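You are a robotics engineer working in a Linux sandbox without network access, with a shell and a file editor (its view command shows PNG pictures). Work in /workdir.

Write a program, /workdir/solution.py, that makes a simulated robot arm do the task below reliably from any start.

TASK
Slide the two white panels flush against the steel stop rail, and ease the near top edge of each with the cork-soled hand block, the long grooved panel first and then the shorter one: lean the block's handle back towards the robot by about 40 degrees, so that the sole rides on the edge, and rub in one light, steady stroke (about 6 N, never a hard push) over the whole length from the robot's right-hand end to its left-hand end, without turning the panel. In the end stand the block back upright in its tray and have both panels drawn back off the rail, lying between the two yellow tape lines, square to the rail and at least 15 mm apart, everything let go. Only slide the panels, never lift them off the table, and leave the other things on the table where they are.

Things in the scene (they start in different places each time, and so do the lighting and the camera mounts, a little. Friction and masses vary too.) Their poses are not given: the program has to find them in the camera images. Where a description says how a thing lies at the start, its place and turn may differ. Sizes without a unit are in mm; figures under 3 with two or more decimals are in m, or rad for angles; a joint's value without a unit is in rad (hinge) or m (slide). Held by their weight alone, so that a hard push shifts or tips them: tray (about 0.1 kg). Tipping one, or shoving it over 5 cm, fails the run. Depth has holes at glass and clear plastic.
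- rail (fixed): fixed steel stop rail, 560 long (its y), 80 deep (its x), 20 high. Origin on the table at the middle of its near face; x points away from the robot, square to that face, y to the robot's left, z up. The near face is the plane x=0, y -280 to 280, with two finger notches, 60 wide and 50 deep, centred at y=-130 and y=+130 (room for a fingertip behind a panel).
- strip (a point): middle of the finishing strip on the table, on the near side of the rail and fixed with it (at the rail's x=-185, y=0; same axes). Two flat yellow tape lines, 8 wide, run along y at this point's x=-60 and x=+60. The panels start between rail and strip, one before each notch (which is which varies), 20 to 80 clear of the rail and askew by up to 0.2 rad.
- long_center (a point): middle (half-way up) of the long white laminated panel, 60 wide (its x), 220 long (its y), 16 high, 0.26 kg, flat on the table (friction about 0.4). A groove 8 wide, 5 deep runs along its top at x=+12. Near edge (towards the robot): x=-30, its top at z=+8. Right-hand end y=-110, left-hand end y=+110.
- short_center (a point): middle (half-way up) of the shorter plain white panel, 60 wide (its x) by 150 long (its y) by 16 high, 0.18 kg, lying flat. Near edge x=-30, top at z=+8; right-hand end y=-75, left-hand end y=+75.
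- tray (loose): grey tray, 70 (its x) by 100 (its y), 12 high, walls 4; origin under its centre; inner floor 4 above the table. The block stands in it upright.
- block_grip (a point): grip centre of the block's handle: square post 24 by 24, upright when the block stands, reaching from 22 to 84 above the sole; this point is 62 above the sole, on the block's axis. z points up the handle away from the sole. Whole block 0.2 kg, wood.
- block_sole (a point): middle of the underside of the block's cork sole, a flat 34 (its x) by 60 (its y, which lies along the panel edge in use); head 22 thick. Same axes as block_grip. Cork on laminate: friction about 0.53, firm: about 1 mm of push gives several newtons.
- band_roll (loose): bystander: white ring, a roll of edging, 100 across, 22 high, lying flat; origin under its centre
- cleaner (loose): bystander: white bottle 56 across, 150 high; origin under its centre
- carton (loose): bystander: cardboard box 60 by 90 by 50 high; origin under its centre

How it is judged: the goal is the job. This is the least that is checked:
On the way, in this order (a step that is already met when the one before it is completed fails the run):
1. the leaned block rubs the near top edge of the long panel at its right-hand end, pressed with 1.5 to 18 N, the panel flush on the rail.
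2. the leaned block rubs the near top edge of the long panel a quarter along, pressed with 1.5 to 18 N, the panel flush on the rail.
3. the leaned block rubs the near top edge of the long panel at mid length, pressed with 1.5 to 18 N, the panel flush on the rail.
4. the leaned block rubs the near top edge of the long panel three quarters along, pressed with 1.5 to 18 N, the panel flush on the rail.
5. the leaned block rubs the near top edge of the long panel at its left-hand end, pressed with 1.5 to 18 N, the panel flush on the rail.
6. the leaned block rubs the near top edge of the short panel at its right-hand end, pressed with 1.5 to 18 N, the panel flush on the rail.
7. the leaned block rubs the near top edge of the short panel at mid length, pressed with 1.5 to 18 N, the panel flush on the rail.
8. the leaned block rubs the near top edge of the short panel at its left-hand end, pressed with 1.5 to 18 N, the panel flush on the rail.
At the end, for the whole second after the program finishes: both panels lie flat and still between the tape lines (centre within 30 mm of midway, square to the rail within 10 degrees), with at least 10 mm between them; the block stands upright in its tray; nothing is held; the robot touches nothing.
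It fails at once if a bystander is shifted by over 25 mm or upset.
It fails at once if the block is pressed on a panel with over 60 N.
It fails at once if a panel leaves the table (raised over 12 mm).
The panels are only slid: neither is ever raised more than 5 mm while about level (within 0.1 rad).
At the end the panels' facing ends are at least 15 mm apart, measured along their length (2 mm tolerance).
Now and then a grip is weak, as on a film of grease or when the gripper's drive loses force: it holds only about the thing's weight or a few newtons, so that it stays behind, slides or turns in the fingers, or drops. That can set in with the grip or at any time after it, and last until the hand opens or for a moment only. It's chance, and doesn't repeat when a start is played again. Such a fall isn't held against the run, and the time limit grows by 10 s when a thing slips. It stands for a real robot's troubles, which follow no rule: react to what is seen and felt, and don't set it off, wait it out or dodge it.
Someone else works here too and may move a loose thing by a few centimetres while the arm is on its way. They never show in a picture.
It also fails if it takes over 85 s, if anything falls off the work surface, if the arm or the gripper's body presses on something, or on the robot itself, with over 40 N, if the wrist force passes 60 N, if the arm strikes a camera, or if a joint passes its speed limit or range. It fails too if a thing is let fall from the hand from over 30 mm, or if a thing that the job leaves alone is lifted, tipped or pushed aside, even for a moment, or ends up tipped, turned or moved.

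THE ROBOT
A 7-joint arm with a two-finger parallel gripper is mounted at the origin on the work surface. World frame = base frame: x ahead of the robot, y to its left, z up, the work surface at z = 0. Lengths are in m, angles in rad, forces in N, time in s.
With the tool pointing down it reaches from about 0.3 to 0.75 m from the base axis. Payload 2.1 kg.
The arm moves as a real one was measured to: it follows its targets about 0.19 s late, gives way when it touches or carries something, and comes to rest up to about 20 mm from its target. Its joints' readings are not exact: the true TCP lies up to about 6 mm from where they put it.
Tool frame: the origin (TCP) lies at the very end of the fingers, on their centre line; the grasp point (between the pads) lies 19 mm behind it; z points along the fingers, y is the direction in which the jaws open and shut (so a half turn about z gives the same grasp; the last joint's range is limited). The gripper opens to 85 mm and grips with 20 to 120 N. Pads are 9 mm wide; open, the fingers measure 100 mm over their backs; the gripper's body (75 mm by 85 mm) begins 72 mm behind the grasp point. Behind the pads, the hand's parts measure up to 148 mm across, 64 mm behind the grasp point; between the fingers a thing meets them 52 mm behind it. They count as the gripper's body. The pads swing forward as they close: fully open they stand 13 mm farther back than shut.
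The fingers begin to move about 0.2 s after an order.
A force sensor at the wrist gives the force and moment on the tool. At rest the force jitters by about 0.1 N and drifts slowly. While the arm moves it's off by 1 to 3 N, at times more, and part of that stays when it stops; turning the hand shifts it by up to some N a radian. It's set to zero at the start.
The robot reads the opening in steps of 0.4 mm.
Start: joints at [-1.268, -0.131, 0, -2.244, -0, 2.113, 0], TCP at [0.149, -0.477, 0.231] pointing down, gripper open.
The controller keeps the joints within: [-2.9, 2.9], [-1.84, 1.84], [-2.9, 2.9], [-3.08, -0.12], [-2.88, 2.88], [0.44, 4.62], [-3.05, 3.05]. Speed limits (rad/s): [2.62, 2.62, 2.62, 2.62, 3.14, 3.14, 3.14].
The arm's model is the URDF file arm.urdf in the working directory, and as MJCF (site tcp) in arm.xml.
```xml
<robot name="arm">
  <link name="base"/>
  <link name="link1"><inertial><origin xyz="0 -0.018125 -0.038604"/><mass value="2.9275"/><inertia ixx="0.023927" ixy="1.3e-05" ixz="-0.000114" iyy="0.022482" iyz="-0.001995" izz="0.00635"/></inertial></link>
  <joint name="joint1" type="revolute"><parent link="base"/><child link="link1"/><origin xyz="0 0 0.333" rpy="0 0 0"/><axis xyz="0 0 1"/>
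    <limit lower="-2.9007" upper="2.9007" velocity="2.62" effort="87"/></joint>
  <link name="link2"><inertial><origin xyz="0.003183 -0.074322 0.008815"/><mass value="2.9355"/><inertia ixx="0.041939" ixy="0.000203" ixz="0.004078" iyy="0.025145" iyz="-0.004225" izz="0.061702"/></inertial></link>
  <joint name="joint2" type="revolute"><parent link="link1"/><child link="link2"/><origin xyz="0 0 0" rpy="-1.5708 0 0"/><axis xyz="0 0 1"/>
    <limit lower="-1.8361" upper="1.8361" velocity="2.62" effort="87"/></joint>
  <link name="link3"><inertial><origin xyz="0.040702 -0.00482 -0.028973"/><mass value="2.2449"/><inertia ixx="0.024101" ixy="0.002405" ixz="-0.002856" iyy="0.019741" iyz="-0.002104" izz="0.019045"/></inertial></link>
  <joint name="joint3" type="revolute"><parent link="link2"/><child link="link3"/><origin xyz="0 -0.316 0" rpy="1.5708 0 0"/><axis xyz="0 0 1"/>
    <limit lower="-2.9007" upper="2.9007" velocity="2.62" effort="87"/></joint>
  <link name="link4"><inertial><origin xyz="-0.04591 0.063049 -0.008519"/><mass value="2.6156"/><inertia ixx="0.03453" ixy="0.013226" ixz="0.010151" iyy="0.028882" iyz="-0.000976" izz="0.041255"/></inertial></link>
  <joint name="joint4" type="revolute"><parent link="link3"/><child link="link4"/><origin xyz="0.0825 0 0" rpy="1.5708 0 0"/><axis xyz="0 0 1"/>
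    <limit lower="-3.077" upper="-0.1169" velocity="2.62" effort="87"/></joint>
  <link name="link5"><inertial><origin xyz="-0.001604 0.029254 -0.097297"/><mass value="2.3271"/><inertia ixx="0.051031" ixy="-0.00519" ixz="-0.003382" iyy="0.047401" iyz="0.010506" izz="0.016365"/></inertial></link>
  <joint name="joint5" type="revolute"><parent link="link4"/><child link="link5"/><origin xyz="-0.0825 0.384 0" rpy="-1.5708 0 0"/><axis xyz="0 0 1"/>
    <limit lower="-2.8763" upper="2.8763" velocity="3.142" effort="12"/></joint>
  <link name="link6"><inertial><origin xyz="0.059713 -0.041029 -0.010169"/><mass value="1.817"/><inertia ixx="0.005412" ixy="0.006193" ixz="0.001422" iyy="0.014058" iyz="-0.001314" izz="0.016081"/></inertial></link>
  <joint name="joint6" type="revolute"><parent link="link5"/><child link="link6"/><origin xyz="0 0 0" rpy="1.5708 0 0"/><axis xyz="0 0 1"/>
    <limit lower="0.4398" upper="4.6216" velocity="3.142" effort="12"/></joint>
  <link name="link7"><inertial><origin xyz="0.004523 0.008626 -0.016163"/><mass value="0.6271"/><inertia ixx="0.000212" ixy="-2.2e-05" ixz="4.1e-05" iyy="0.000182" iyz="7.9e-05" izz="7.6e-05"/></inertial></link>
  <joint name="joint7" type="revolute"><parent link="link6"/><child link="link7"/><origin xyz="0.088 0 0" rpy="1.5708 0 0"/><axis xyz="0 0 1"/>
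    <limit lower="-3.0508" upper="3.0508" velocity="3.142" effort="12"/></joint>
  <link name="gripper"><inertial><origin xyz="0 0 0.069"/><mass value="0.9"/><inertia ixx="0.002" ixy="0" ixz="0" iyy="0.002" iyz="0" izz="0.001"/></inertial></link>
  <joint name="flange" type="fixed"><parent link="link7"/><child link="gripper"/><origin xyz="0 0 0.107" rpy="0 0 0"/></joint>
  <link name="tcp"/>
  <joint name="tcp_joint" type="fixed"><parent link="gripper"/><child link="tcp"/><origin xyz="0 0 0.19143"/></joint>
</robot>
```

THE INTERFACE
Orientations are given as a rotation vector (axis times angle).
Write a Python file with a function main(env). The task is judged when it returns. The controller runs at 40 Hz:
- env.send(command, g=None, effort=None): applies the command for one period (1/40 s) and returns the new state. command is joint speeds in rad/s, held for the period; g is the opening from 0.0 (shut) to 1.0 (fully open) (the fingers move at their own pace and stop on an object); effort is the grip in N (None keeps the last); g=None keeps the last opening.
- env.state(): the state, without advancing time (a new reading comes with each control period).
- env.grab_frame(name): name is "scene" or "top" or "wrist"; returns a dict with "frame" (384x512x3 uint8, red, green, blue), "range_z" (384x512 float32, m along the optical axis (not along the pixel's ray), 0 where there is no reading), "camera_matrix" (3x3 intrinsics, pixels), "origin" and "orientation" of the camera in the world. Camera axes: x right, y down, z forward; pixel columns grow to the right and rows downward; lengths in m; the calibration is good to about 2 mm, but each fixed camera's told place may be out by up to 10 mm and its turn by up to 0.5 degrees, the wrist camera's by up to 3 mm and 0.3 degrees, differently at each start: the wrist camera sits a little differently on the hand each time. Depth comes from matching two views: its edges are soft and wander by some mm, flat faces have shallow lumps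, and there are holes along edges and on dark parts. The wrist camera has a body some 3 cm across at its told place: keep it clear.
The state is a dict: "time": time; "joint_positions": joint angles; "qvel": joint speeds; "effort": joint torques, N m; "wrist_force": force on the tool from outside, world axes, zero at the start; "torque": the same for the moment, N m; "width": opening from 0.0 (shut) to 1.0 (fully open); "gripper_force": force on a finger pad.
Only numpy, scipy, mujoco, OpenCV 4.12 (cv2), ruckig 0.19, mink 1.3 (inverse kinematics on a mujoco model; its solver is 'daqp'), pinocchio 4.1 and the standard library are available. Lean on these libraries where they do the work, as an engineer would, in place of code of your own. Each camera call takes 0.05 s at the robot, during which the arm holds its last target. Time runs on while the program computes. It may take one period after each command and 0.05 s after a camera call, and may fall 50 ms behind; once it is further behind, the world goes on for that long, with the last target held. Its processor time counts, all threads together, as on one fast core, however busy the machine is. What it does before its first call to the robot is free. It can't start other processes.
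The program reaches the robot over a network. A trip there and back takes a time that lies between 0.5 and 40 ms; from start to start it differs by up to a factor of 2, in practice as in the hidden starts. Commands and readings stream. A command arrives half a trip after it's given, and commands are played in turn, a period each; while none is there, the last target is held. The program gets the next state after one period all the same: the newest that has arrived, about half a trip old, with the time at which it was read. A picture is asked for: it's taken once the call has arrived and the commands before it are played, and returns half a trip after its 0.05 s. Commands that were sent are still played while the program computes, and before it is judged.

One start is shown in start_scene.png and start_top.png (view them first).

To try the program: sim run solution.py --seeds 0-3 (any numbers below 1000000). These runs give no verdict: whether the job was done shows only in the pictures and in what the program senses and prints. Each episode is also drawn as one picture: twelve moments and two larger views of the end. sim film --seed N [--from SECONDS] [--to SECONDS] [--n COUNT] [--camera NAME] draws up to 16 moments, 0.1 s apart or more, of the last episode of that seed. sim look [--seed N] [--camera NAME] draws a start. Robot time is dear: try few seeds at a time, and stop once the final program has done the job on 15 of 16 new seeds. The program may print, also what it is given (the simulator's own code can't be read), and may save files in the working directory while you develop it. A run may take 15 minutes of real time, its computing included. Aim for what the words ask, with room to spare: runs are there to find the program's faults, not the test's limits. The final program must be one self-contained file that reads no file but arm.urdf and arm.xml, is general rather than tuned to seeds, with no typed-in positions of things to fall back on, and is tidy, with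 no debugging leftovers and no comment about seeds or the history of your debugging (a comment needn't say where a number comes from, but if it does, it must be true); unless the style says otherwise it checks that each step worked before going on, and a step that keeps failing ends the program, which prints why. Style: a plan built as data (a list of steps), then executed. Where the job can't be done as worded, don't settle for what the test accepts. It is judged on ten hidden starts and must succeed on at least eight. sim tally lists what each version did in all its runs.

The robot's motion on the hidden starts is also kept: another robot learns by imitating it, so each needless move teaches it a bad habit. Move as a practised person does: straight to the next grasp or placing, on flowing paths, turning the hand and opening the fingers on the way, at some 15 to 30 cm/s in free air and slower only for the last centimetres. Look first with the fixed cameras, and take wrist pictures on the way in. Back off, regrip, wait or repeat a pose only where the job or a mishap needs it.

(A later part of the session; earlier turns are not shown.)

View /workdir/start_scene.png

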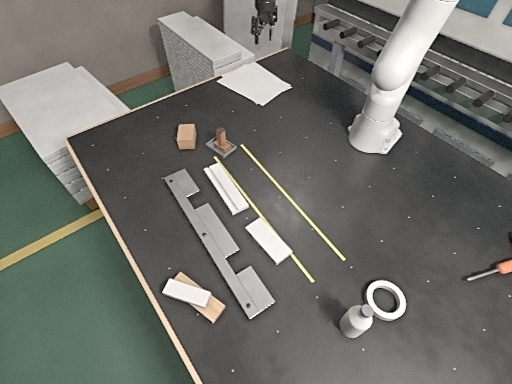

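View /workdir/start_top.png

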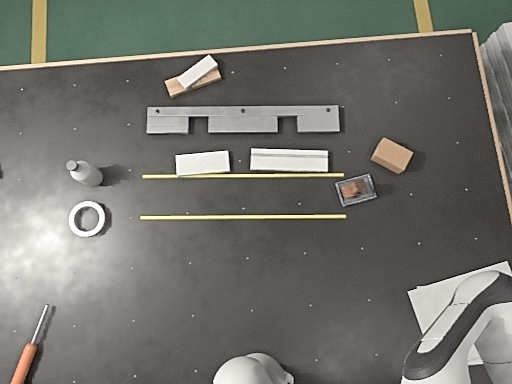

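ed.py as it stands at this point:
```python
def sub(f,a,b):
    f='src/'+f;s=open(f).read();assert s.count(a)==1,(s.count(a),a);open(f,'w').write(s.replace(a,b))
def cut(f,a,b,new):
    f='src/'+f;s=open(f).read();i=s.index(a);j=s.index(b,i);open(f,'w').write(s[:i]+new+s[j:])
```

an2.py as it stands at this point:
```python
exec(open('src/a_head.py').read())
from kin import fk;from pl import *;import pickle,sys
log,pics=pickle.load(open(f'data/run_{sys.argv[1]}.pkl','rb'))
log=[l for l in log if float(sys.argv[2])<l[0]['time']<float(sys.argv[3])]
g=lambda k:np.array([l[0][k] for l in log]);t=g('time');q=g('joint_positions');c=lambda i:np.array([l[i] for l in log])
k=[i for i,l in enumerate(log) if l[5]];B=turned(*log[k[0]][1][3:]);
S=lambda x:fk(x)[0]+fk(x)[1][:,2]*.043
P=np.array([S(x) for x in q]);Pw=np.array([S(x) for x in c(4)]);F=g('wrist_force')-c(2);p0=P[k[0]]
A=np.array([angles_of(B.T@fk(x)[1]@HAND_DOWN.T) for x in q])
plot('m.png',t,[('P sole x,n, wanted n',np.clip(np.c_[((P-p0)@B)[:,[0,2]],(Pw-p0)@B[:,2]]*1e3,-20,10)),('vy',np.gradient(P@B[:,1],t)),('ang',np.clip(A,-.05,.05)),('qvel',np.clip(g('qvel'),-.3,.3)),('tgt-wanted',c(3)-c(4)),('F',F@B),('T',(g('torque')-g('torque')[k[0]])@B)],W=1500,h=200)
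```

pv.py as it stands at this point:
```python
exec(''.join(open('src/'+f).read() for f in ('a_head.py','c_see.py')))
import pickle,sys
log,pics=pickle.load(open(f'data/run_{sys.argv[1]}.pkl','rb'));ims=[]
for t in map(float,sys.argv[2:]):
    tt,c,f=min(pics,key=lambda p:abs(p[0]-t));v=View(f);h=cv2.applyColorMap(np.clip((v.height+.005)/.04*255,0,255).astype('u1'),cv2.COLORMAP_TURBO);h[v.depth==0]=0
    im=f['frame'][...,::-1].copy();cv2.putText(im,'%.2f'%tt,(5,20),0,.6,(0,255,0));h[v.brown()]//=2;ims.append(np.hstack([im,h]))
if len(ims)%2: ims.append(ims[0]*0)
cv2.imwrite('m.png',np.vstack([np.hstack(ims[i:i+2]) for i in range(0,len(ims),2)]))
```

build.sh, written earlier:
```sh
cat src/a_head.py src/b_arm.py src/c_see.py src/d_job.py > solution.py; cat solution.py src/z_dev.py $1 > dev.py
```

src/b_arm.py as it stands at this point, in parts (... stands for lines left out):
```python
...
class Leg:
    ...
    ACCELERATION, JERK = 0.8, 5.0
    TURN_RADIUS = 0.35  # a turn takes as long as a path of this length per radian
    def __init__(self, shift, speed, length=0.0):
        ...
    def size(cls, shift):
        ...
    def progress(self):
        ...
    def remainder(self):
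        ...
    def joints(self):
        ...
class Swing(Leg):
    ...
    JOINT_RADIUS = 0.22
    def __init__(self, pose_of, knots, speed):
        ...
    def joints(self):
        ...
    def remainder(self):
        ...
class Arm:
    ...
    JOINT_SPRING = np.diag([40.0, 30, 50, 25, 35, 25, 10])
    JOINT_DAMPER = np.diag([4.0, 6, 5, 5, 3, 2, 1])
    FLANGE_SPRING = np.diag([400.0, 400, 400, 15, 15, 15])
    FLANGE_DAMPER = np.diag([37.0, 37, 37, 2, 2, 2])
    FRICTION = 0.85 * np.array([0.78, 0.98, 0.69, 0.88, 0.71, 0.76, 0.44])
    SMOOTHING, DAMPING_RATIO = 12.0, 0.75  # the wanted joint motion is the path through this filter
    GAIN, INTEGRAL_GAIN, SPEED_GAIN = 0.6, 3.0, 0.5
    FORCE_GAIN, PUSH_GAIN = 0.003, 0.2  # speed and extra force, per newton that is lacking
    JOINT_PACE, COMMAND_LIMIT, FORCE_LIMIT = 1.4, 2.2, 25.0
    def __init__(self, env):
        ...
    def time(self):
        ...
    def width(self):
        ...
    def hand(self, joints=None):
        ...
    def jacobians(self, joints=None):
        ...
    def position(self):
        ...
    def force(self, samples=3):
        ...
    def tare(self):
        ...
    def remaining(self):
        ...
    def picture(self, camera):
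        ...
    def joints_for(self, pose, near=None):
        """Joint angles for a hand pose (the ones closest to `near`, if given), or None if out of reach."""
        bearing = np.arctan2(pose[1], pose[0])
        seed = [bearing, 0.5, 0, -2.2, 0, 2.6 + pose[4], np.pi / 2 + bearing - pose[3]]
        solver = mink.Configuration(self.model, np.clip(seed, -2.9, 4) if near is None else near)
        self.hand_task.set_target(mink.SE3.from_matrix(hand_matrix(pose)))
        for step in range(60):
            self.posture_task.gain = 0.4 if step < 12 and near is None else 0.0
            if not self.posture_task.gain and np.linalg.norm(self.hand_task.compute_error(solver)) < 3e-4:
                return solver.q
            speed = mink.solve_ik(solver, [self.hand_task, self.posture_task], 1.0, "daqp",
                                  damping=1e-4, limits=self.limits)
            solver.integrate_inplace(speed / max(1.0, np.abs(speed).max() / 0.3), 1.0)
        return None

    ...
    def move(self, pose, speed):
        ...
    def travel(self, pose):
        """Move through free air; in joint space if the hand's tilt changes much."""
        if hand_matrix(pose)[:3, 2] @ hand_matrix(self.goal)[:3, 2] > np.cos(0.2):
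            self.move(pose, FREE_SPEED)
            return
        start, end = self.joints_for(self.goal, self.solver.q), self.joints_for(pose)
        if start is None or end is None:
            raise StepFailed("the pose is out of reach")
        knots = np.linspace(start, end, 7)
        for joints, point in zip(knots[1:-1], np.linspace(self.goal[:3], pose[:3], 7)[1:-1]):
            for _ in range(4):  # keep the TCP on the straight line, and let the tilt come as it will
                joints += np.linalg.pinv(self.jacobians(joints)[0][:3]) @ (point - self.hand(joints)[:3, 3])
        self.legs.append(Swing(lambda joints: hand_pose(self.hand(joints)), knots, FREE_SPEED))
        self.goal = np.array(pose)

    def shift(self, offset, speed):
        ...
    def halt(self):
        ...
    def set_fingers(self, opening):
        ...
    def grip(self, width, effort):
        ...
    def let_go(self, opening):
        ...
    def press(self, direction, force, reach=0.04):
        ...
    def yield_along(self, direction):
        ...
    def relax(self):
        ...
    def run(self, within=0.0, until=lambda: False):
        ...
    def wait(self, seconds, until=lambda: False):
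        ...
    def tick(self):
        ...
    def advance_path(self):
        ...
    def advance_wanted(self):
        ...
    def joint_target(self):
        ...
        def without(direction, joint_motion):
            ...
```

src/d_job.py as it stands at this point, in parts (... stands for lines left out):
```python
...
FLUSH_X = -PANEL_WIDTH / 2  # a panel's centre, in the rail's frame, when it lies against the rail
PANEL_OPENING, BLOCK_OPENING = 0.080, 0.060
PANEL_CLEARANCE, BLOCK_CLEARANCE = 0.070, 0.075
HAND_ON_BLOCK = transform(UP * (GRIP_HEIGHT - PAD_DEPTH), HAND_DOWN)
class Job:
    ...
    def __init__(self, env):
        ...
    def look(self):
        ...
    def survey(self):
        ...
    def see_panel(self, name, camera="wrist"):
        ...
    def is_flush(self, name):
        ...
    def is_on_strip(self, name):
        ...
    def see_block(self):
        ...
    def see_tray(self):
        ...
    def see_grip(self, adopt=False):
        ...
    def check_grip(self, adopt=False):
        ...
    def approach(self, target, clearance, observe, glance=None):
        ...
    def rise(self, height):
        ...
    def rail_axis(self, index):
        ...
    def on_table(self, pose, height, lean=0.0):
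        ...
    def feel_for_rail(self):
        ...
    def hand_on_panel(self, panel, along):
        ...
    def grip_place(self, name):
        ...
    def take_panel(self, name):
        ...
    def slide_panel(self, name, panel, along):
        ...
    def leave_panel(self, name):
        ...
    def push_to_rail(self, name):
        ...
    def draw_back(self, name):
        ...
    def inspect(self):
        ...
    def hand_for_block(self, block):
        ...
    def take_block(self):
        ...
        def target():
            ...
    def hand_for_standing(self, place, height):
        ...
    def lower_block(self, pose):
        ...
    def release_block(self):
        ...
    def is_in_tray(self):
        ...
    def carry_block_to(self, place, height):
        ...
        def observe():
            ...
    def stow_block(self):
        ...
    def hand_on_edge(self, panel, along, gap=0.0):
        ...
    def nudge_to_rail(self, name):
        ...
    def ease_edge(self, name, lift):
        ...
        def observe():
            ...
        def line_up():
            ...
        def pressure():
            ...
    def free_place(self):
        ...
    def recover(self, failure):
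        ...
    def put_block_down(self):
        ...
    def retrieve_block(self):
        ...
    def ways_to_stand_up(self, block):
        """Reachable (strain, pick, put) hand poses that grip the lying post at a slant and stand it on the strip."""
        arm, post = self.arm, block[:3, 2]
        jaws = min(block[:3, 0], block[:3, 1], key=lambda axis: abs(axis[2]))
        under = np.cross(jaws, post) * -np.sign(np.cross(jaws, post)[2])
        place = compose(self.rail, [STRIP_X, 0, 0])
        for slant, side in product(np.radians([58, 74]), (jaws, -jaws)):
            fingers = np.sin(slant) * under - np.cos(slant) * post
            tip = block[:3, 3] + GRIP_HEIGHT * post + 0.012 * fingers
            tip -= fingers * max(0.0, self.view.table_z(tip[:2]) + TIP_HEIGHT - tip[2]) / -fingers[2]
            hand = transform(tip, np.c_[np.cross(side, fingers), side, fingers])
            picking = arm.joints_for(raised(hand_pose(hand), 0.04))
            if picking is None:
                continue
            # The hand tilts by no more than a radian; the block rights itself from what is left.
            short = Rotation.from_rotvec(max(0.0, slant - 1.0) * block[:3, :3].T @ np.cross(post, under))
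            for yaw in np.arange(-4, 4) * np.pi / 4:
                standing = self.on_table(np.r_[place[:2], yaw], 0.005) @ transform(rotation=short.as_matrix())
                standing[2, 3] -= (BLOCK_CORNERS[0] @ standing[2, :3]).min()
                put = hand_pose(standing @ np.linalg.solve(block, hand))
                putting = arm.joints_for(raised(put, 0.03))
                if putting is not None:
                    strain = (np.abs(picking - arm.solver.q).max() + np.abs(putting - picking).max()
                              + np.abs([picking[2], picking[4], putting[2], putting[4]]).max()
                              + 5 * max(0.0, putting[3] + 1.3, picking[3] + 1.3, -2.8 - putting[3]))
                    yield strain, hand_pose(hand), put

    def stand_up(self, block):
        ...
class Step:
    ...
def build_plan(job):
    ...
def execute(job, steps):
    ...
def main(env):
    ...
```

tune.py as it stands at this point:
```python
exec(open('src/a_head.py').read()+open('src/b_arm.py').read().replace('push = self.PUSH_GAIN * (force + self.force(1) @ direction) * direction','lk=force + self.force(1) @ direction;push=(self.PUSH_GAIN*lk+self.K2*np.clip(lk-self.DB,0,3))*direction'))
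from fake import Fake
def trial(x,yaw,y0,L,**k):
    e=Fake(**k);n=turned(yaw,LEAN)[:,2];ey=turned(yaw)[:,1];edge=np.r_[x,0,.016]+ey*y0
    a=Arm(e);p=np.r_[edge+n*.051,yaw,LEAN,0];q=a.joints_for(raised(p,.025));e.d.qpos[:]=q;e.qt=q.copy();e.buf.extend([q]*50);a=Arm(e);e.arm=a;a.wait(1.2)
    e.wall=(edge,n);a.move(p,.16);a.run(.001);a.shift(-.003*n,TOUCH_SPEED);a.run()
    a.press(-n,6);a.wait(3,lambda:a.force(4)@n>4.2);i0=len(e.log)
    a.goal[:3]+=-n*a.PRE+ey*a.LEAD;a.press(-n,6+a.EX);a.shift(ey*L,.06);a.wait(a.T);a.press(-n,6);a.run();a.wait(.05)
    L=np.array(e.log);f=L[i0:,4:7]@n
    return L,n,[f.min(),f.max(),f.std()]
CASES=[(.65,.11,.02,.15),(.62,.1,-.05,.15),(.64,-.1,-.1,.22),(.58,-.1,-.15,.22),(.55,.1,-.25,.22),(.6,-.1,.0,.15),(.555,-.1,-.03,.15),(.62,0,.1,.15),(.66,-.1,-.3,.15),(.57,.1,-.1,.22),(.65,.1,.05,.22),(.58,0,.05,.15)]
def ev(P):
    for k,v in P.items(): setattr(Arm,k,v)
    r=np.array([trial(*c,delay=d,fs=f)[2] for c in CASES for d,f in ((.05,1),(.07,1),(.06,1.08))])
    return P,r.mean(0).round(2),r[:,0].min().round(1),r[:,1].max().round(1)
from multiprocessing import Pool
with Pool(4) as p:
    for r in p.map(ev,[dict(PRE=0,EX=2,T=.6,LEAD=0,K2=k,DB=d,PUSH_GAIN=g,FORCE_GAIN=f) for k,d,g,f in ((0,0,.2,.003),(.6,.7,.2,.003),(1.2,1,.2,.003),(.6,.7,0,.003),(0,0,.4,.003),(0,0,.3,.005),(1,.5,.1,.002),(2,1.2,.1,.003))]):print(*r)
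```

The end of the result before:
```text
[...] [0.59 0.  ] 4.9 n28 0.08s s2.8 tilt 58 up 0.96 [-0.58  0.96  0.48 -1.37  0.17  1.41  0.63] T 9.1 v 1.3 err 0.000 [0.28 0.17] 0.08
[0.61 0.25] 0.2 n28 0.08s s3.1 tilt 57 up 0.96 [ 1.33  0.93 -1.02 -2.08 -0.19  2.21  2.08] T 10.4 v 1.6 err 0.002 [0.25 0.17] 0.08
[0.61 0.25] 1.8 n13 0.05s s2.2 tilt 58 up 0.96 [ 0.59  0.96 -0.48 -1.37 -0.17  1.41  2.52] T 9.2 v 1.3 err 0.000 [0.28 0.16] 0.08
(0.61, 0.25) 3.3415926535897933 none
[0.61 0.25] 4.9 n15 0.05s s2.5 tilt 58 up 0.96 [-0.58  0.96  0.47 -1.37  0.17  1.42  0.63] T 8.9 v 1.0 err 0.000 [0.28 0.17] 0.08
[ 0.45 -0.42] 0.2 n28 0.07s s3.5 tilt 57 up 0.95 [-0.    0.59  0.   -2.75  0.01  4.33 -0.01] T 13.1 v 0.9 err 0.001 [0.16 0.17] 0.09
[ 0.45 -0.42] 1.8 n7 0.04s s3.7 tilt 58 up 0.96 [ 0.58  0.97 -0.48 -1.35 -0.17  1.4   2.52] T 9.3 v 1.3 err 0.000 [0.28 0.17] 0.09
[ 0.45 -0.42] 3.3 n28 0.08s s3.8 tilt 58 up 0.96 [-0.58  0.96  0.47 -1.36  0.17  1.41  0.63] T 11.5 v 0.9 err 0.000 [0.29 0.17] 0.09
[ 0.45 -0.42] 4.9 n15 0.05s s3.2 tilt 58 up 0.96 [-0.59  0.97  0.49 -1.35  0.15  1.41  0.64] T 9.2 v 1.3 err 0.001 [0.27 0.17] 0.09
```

```bash
cd /workdir; export OMP_NUM_THREADS=1 OPENBLAS_NUM_THREADS=1; python - <<'E'
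from ed import *
sub('b_arm.py',"""        seed = [bearing, 0.5, 0, -2.2, 0, 2.6 + pose[4], np.pi / 2 + bearing - pose[3]]
        solver = mink.Configuration(self.model, np.clip(seed, -2.9, 4) if near is None else near)
""","""        twist = np.clip((1.5 * np.pi + bearing - pose[3]) % (2 * np.pi) - np.pi, -2.9, 2.9)
        seed = np.array([bearing, 0.5, 0, -2.2, 0, 2.6 + pose[4], twist])
        solver = mink.Configuration(self.model, seed if near is None else near)
""")
sub('b_arm.py',"""in joint space if the hand's tilt changes much.\"\"\"
        if hand_matrix(pose)[:3, 2] @ hand_matrix(self.goal)[:3, 2] > np.cos(0.2):""","""in joint space if the hand tilts or turns much.\"\"\"
        if np.all(np.abs(pose - self.goal)[3:] < [0.9, 0.2, 0.2]):""")
sub('d_job.py',"np.radians([58, 74])","np.radians([60, 74, 86])")
sub('d_job.py',"by no more than a radian; the block rights itself from what is left.","by no more than 65 degrees; the block rights itself from what is left.")
sub('d_job.py',"short = Rotation.from_rotvec(max(0.0, slant - 1.0) * block[:3, :3].T @ np.cross(post, under))","left = max(0.0, slant - np.radians(65))\n            short = Rotation.from_rotvec(left * block[:3, :3].T @ np.cross(post, under))")
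sub('d_job.py',"""                    strain = (np.abs(picking - arm.solver.q).max() + np.abs(putting - picking).max()
                              + np.abs([picking[2], picking[4], putting[2], putting[4]]).max()
                              + 5 * max(0.0, putting[3] + 1.3, picking[3] + 1.3, -2.8 - putting[3]))
                    yield strain, hand_pose(hand), put""","""                    travel = np.abs(picking - arm.solver.q).max() + np.abs(putting - picking).max()
                    twist = np.abs([picking[2], picking[4], putting[2], putting[4]]).max()
                    stretch = max(0.0, picking[3] + 1.3, putting[3] + 1.3, -2.7 - putting[3])
                    yield travel + twist + 5 * stretch + 8 * max(0.0, left - 0.17), hand_pose(hand), put""")
E
sh build.sh src/fault.py; python t4.py | tail -32 | cut -c1-150
echo "{'27366':('drop',15.0),'25121':('grease',2.0),'26614':('drop',1.6),'27871':('drop',1.3)}" > faults.txt;  sim run dev.py --seeds 0-3
```

```text
[ 0.54 -0.29] 0.2 n42 0.13s s4.0 tilt 66 up 0.99 [ 0.72  0.84 -0.49 -1.69 -0.19  1.45  2.61] T 10.5 v 1.4 err 0.001 [0.26 0.15] 0.09
[ 0.54 -0.29] 1.8 n42 0.13s s3.0 tilt 66 up 0.99 [ 0.71  0.83 -0.47 -1.69 -0.2   1.44  2.62] T 9.4 v 1.1 err 0.000 [0.26 0.15] 0.09
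[ 0.54 -0.29] 3.3 n28 0.09s s4.2 tilt 65 up 0.99 [-0.7   0.82  0.46 -1.7   0.21  1.45  0.52] T 11.7 v 0.8 err 0.000 [0.26 0.15] 0.09
[ 0.54 -0.29] 4.9 n42 0.12s s3.1 tilt 65 up 0.99 [-0.71  0.83  0.48 -1.7   0.2   1.45  0.53] T 9.4 v 1.3 err 0.001 [0.26 0.15] 0.09
FAIL the pose is out of reach
[0.49 0.  ] 1.8 n42 0.13s s2.9 tilt 66 up 0.99 [ 0.71  0.83 -0.48 -1.69 -0.2   1.45  2.62] T 9.5 v 1.3 err 0.000 [0.26 0.14] 0.09
[0.49 0.  ] 3.3 n42 0.12s s4.4 tilt 60 up 1.00 [-0.67  0.76  0.44 -1.74  0.21  1.52  0.5 ] T 11.8 v 0.8 err 0.000 [0.28 0.16] 0.08
[0.49 0.  ] 4.9 n42 0.12s s3.7 tilt 65 up 0.99 [-0.7   0.82  0.47 -1.7   0.21  1.45  0.52] T 9.2 v 1.3 err 0.000 [0.26 0.15] 0.09
[0.51 0.25] 0.2 n42 0.12s s4.1 tilt 66 up 0.99 [ 0.66  0.81 -0.42 -1.69 -0.24  1.44 -0.49] T 12.5 v 1.0 err 0.002 [0.26 0.14] 0.09
[0.51 0.25] 1.8 n42 0.13s s2.8 tilt 66 up 0.99 [ 0.71  0.83 -0.48 -1.7  -0.2   1.45  2.62] T 9.7 v 1.3 err 0.000 [0.26 0.14] 0.08
[0.51 0.25] 3.3 n42 0.12s s4.7 tilt 66 up 0.99 [ 0.71  0.83 -0.47 -1.7  -0.21  1.45  2.62] T 12.6 v 0.8 err 0.000 [0.26 0.14] 0.08
[0.51 0.25] 4.9 n42 0.12s s2.9 tilt 65 up 0.99 [-0.7   0.82  0.47 -1.7   0.21  1.45  0.52] T 9.2 v 1.2 err 0.000 [0.26 0.15] 0.08
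[ 0.45 -0.42] 0.2 n42 0.12s s4.1 tilt 66 up 0.99 [ 0.72  0.84 -0.48 -1.68 -0.2   1.44  2.61] T 10.5 v 1.4 err 0.001 [0.26 0.15] 0.09
[ 0.45 -0.42] 1.8 n28 0.09s s3.9 tilt 66 up 0.99 [ 0.71  0.83 -0.47 -1.69 -0.2   1.44  2.62] T 9.5 v 1.3 err 0.000 [0.26 0.15] 0.09
[ 0.45 -0.42] 3.3 n42 0.13s s3.9 tilt 65 up 0.99 [-0.7   0.82  0.46 -1.69  0.21  1.45  0.52] T 11.7 v 0.9 err 0.000 [0.26 0.15] 0.09
[ 0.45 -0.42] 4.9 n42 0.12s s3.2 tilt 65 up 0.99 [-0.72  0.83  0.49 -1.69  0.19  1.45  0.53] T 9.5 v 1.3 err 0.001 [0.26 0.15] 0.09
[ 0.64 -0.29] 0.2 n42 0.12s s4.1 tilt 66 up 0.99 [ 0.58  1.15 -0.51 -1.11 -0.16  1.22  2.48] T 10.5 v 0.9 err 0.000 [0.25 0.14] 0.09
[ 0.64 -0.29] 1.8 n14 0.06s s5.0 tilt 66 up 0.94 [ 0.6   1.11 -0.52 -1.2  -0.17  1.26  2.48] T 9.1 v 1.0 err 0.000 [0.25 0.14] 0.08
[ 0.64 -0.29] 3.3 n14 0.07s s7.5 tilt 65 up 0.94 [-0.59  1.1   0.51 -1.21  0.17  1.27  0.66] T 11.5 v 0.8 err 0.000 [0.25 0.14] 0.08
[ 0.64 -0.29] 4.9 n42 0.12s s3.4 tilt 65 up 0.99 [-0.58  1.14  0.51 -1.12  0.16  1.22  0.67] T 9.2 v 1.3 err 0.000 [0.25 0.14] 0.08
[0.59 0.  ] 0.2 n42 0.12s s4.3 tilt 65 up 0.99 [ 1.41  1.11 -1.05 -2.01 -0.1   2.12  2.05] T 10.7 v 1.5 err 0.002 [0.23 0.14] 0.08
[0.59 0.  ] 1.8 n42 0.11s s3.3 tilt 66 up 0.99 [ 0.58  1.15 -0.51 -1.12 -0.16  1.22  2.48] T 9.4 v 1.2 err 0.000 [0.25 0.14] 0.08
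[0.59 0.  ] 3.3 n28 0.09s s4.8 tilt 65 up 0.99 [-1.38  1.07  1.03 -2.01  0.15  2.12  1.05] T 10.7 v 1.3 err 0.000 [0.23 0.15] 0.08
[0.59 0.  ] 4.9 n42 0.12s s3.6 tilt 65 up 0.99 [-0.58  1.14  0.51 -1.12  0.16  1.23  0.67] T 9.3 v 1.3 err 0.000 [0.25 0.14] 0.08
[0.61 0.25] 0.2 n42 0.11s s4.1 tilt 60 up 1.00 [ 1.36  0.99 -1.01 -2.03 -0.17  2.15 -1.05] T 14.1 v 1.4 err 0.001 [0.2  0.16] 0.08
[0.61 0.25] 1.8 n42 0.12s s3.1 tilt 66 up 0.99 [ 0.58  1.14 -0.51 -1.13 -0.16  1.23  2.48] T 9.4 v 1.3 err 0.000 [0.25 0.14] 0.08
[0.61 0.25] 3.3 n14 0.07s s6.6 tilt 64 up 0.93 [ 0.01  0.76 -0.   -2.66  0.    4.55  0.  ] T 11.8 v 1.4 err 0.000 [0.11 0.15] 0.08
[0.61 0.25] 4.9 n42 0.11s s3.2 tilt 60 up 1.00 [-0.57  1.06  0.47 -1.2   0.16  1.31  0.64] T 9.6 v 0.9 err 0.000 [0.27 0.16] 0.08
[ 0.45 -0.42] 0.2 n42 0.12s s3.9 tilt 64 up 0.99 [ 0.04  0.74 -0.03 -2.71  0.    4.56  0.02] T 13.2 v 1.1 err 0.018 [0.12 0.15] 0.09
[ 0.45 -0.42] 1.8 n28 0.10s s4.1 tilt 66 up 0.99 [ 0.58  1.16 -0.51 -1.1  -0.16  1.21  2.48] T 9.6 v 1.3 err 0.000 [0.25 0.14] 0.09
[ 0.45 -0.42] 3.3 n42 0.12s s4.0 tilt 65 up 0.99 [-1.38  1.07  1.03 -2.01  0.16  2.11  1.05] T 10.6 v 1.3 err 0.000 [0.23 0.15] 0.09
[ 0.45 -0.42] 4.9 n42 0.12s s3.8 tilt 65 up 0.99 [-1.39  1.08  1.04 -2.01  0.14  2.12  1.06] T 9.1 v 1.4 err 0.001 [0.23 0.15] 0.09
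seed 0: ran (64.57 s, 0.52 s of it while the program computed)
  peaks (forces smoothed over 0.04 s; joint_speed as a share of its limit): {'wrist_N': 8.25, 'joint_speed': 0.53}
  printed:
    FAULT drop 15.0
      0.1 s  done: find the things
      6.3 s  done: slide the long panel to the rail
     11.5 s  done: slide the short panel to the rail
     15.7 s  done: take the block
    the long edge was rubbed with 6.2 N (5.0 to 7.2)
     23.3 s  done: ease the long panel's edge
    the short edge was rubbed with 6.0 N (5.1 to 7.0)
     29.0 s  done: ease the short panel's edge
     30.4 s  trouble: the grip has gone weak
     31.0 s  trouble: the fingers have lost what they held
     52.1 s  done: stand the block in its tray
     57.4 s  done: draw the long panel back
     62.7 s  done: draw the short panel back
     63.1 s  done: inspect the panels
    log 27366
seed 1: ran (60.03 s, 0.28 s of it while the program computed)
  peaks (forces smoothed over 0.04 s; joint_speed as a share of its limit): {'wrist_N': 7.91, 'joint_speed': 0.46}
  printed:
    FAULT grease 2.0
      0.1 s  done: find the things
      6.6 s  done: slide the long panel to the rail
     11.8 s  done: slide the short panel to the rail
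     16.4 s  trouble: the grip has gone weak
     18.5 s  done: take the block
     23.3 s  trouble: the block gives way under the pressure
    the long edge was rubbed with 6.2 N (5.4 to 8.1)
     35.9 s  done: ease the long panel's edge
    the short edge was rubbed with 6.0 N (2.0 to 8.5)
     41.7 s  done: ease the short panel's edge
     46.9 s  done: stand the block in its tray
     52.8 s  done: draw the long panel back
     58.1 s  done: draw the short panel back
     58.5 s  done: inspect the panels
    log 25121
seed 2: ran (53.23 s, 0.22 s of it while the program computed)
  peaks (forces smoothed over 0.04 s; joint_speed as a share of its limit): {'wrist_N': 7.81, 'joint_speed': 0.52}
  printed:
    FAULT drop 1.6
      0.1 s  done: find the things
      6.5 s  done: slide the long panel to the rail
     11.5 s  done: slide the short panel to the rail
     16.3 s  done: take the block
     17.5 s  trouble: the grip has gone weak
     18.1 s  trouble: the fingers have lost what they held
    the long edge was rubbed with 6.0 N (4.4 to 7.4)
     29.9 s  done: ease the long panel's edge
    the short edge was rubbed with 6.0 N (4.9 to 7.6)
     35.6 s  done: ease the short panel's edge
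     40.6 s  done: stand the block in its tray
     46.1 s  done: draw the long panel back
     51.4 s  done: draw the short panel back
     51.8 s  done: inspect the panels
    log 26614
seed 3: ran (70.88 s, 0.46 s of it while the program computed)
  peaks (forces smoothed over 0.04 s; joint_speed as a share of its limit): {'wrist_N': 7.8, 'joint_speed': 0.52}
  printed:
    FAULT drop 1.3
      0.1 s  done: find the things
      6.4 s  done: slide the long panel to the rail
     11.5 s  done: slide the short panel to the rail
     16.2 s  done: take the block
     17.2 s  trouble: the grip has gone weak
     17.7 s  trouble: the fingers have lost what they held
    the long edge was rubbed with 6.3 N (5.3 to 7.9)
     47.6 s  done: ease the long panel's edge
    the short edge was rubbed with 6.2 N (5.5 to 7.0)
     53.3 s  done: ease the short panel's edge
     58.2 s  done: stand the block in its tray
     63.7 s  done: draw the long panel back
     69.0 s  done: draw the short panel back
     69.5 s  done: inspect the panels
    log 27871
seed 0 drawn, picture: /workdir/pics/film_29_0.png
seed 1 drawn, picture: /workdir/pics/film_29_1.png
seed 2 drawn, picture: /workdir/pics/film_29_2.png
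seed 3 drawn, picture: /workdir/pics/film_29_3.png
4 run
```

```bash
cd /workdir; sim film --seed 3 --from 17 --to 39 --n 16; python an2.py 25121 36.8 41.5; python - <<'E'
import pickle,cv2,numpy as np
log,pics=pickle.load(open('data/run_27366.pkl','rb'))
for t,c,f in pics:
    if 22<t<29.5: print(t,c)
ims=[cv2.resize(f['frame'][190:320,170:330,::-1],None,fx=5,fy=5,interpolation=cv2.INTER_CUBIC) for t,c,f in pics if c=='scene' and 22<t<29][::2]
cv2.imwrite('m2.png',np.hstack(ims))
E
ls -t pics | head -2
```

View /workdir/m.png

```text
picture: /workdir/pics/part_1_3.png
22.9417 scene
23.3417 wrist
23.3917 scene
24.0667 wrist
28.5167 scene
29.0167 wrist
part_1_3.png
film_29_3.png
```

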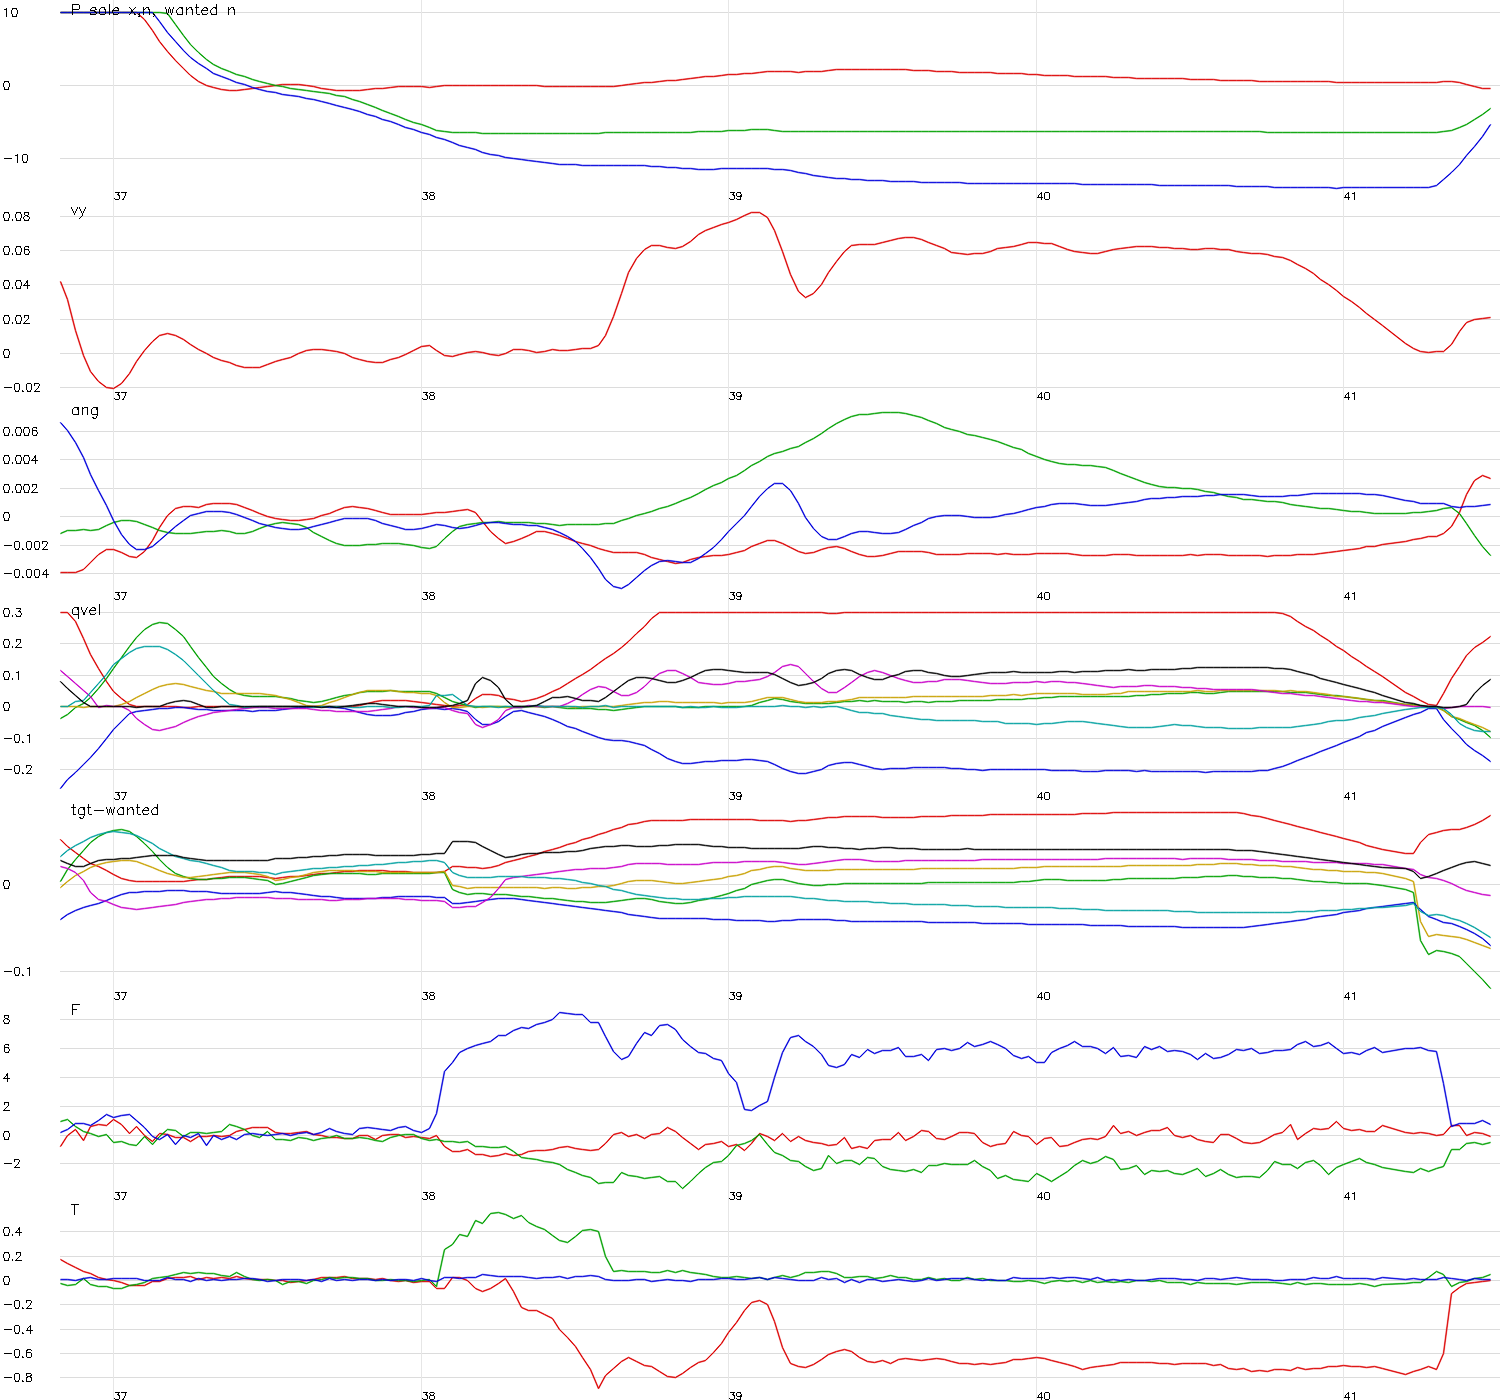

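```bash
cd /workdir; export OMP_NUM_THREADS=1 OPENBLAS_NUM_THREADS=1
python - <<'E'
s=open('tune.py').read()
s=s.replace("open('src/b_arm.py').read().replace(","open('src/b_arm.py').read().replace('self.wanted_speed) + 0.6 * error) / 0.004','self.wanted_speed+self.AH*self.wanted_acceleration) + self.LAM * error+self.B*np.linalg.pinv(tip)[:,:3]@direction) / self.V0').replace('self.FRICTION * np.tanh','self.FS*self.FRICTION * np.tanh').replace(")
s=s.replace("CASES=[(.65,.11,.02,.15),","CASES=[(.655,.108,.08,.15),(.655,.108,.06,.15),(.65,.11,.02,.15),")
s=s[:s.index("    for r in p.map")]+"    b=dict(PRE=0,EX=2,T=.6,LEAD=0,K2=0,DB=0,B=0,LAM=.6,V0=.004,FS=1,AH=0)\n    for r in p.map(ev,[{**b,**d} for d in ({},dict(B=.001),dict(B=.0025),dict(B=.0025,EX=1),dict(B=.005,EX=0),dict(LAM=0),dict(LAM=2),dict(FS=1.1),dict(FS=.9),dict(AH=.15),dict(AH=.3),dict(B=.0025,AH=.15,EX=1))]):print({k:v for k,v in r[0].items() if v!=b[k]},*r[1:])\n"
open('tune.py','w').write(s)
E
python tune.py
```

View /workdir/pics/part_1_3.png

View /workdir/m2.png

```text
{} [4.38 7.09 0.47] 2.9 7.9
{'B': 0.001} [4.64 7.04 0.44] 3.0 7.9
{'B': 0.0025} [4.44 7.55 0.61] 1.9 9.3
{'EX': 1, 'B': 0.0025} [3.93 7.17 0.62] 1.7 8.9
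{'EX': 0, 'B': 0.005} [2.99 7.82 0.99] 0.3 10.0
{'LAM': 0} [4.45 7.09 0.46] 2.8 7.7
{'LAM': 2} [4.15 7.06 0.51] 2.0 8.2
{'FS': 1.1} [4.49 6.95 0.42] 3.5 7.5
{'FS': 0.9} [4.24 7.32 0.55] 2.1 8.8
{'AH': 0.15} [2.98 7.2  0.69] 1.6 8.1
{'AH': 0.3} [0.96 7.43 1.35] 0.0 9.7
{'EX': 1, 'B': 0.0025, 'AH': 0.15} [3.91 7.64 0.66] 1.9 10.8
```

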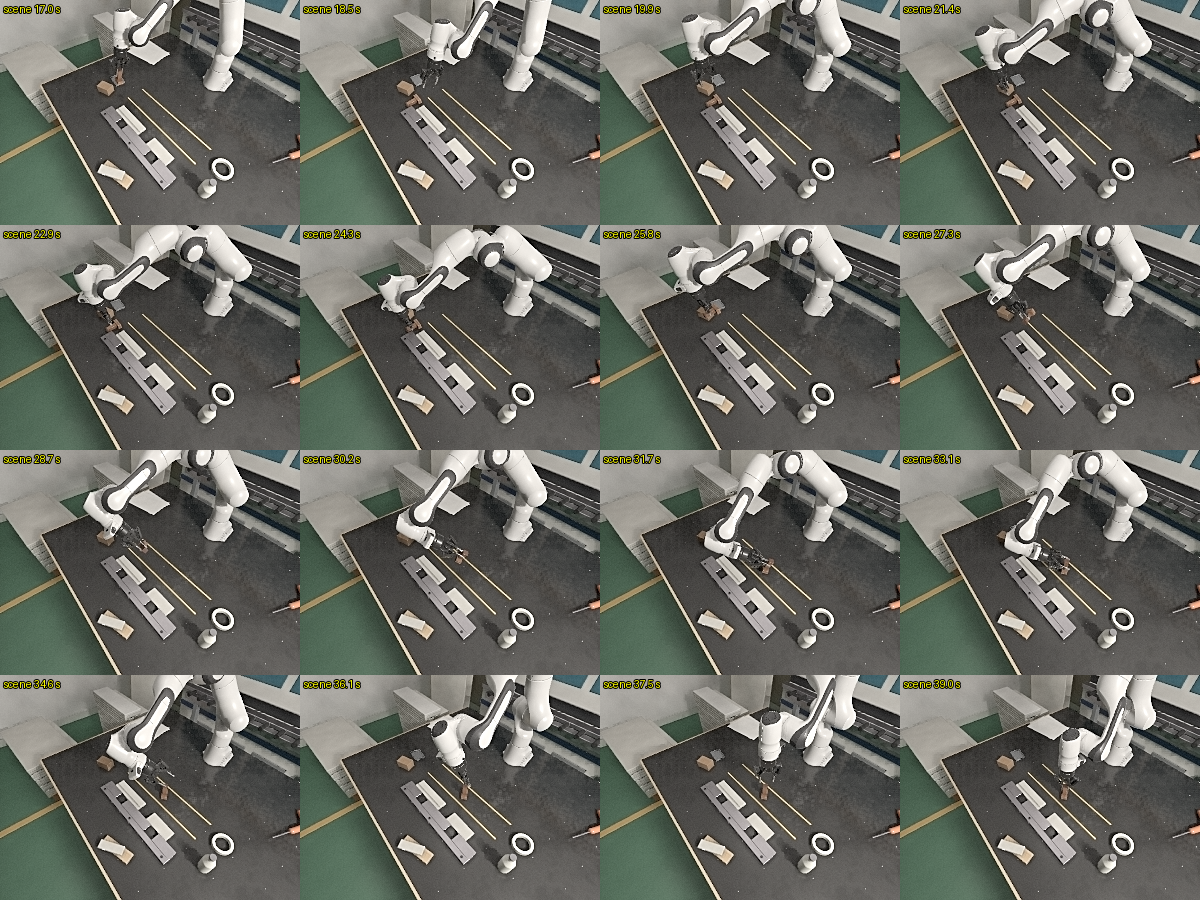

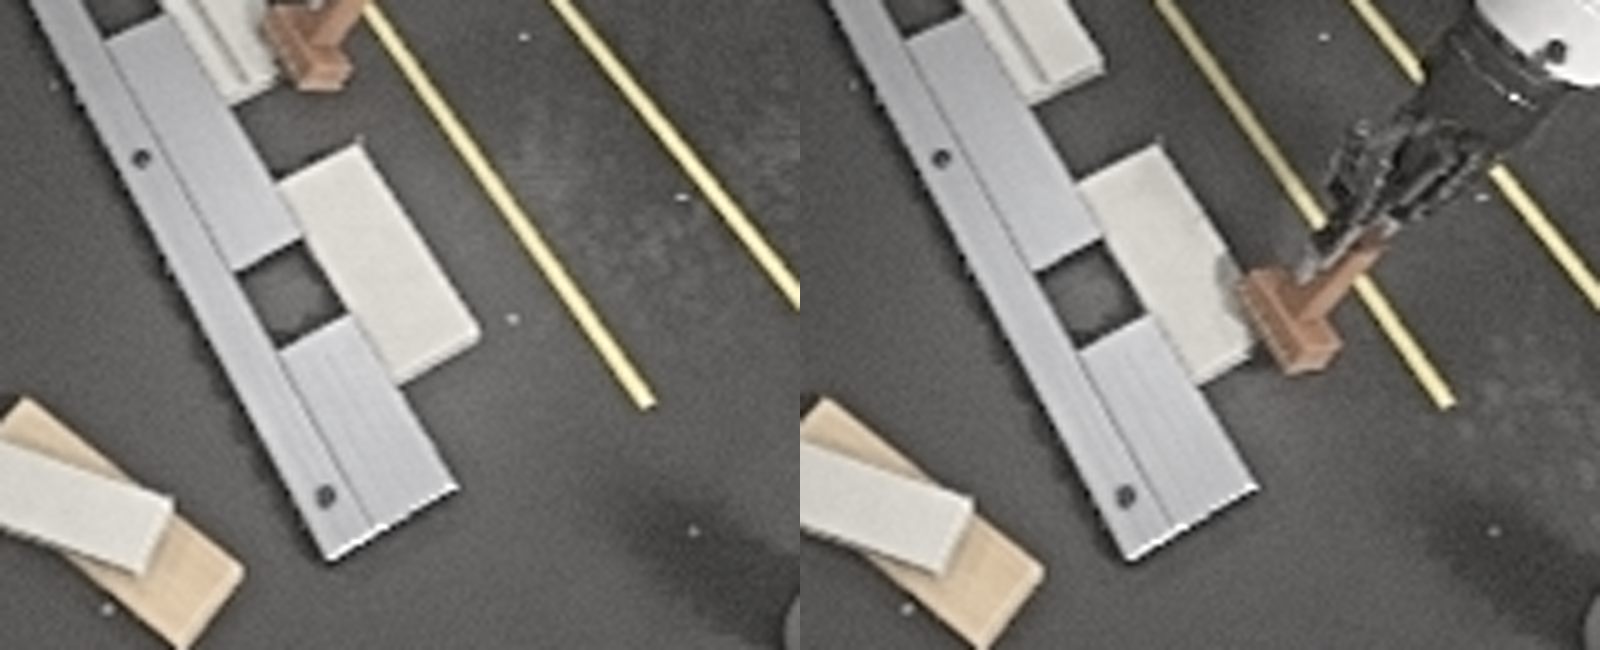

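```bash
cd /workdir; grep tray data/notes_26614.txt data/notes_26324.txt data/notes_25308.txt; python pv.py 26614 $(grep tray data/notes_26614.txt | tail -2 | cut -d' ' -f1); cp m.png m2.png;  python pv.py 26324 $(grep tray data/notes_26324.txt | tail -2 | cut -d' ' -f1); python -c "
import cv2,numpy as np;cv2.imwrite('m.png',np.vstack([cv2.imread('m.png'),cv2.imread('m2.png')]))"
```

View /workdir/m.png

```text
data/notes_26614.txt:14.38 tray [ 0.5389 -0.4163  0.271 ] ms 18
data/notes_26614.txt:38.27 tray [ 0.5389 -0.4163  0.271 ] ms 15
data/notes_26614.txt:40.59 tray [ 0.5396 -0.4165  0.2697] ms 15
data/notes_26324.txt:13.99 tray [ 0.3804 -0.322  -0.0752] ms 12
data/notes_26324.txt:32.29 tray [ 0.381  -0.3225 -0.0777] ms 12
data/notes_26324.txt:34.54 tray [ 0.3813 -0.3221 -0.0746] ms 15
data/notes_25308.txt:13.47 tray [ 0.4502 -0.4361  0.2769] ms 16
data/notes_25308.txt:18.09 tray [ 0.4501 -0.434   0.2769] ms 11
data/notes_25308.txt:37.15 tray [ 0.4501 -0.434   0.2769] ms 12
data/notes_25308.txt:39.40 tray [ 0.4503 -0.4357  0.2775] ms 16
```

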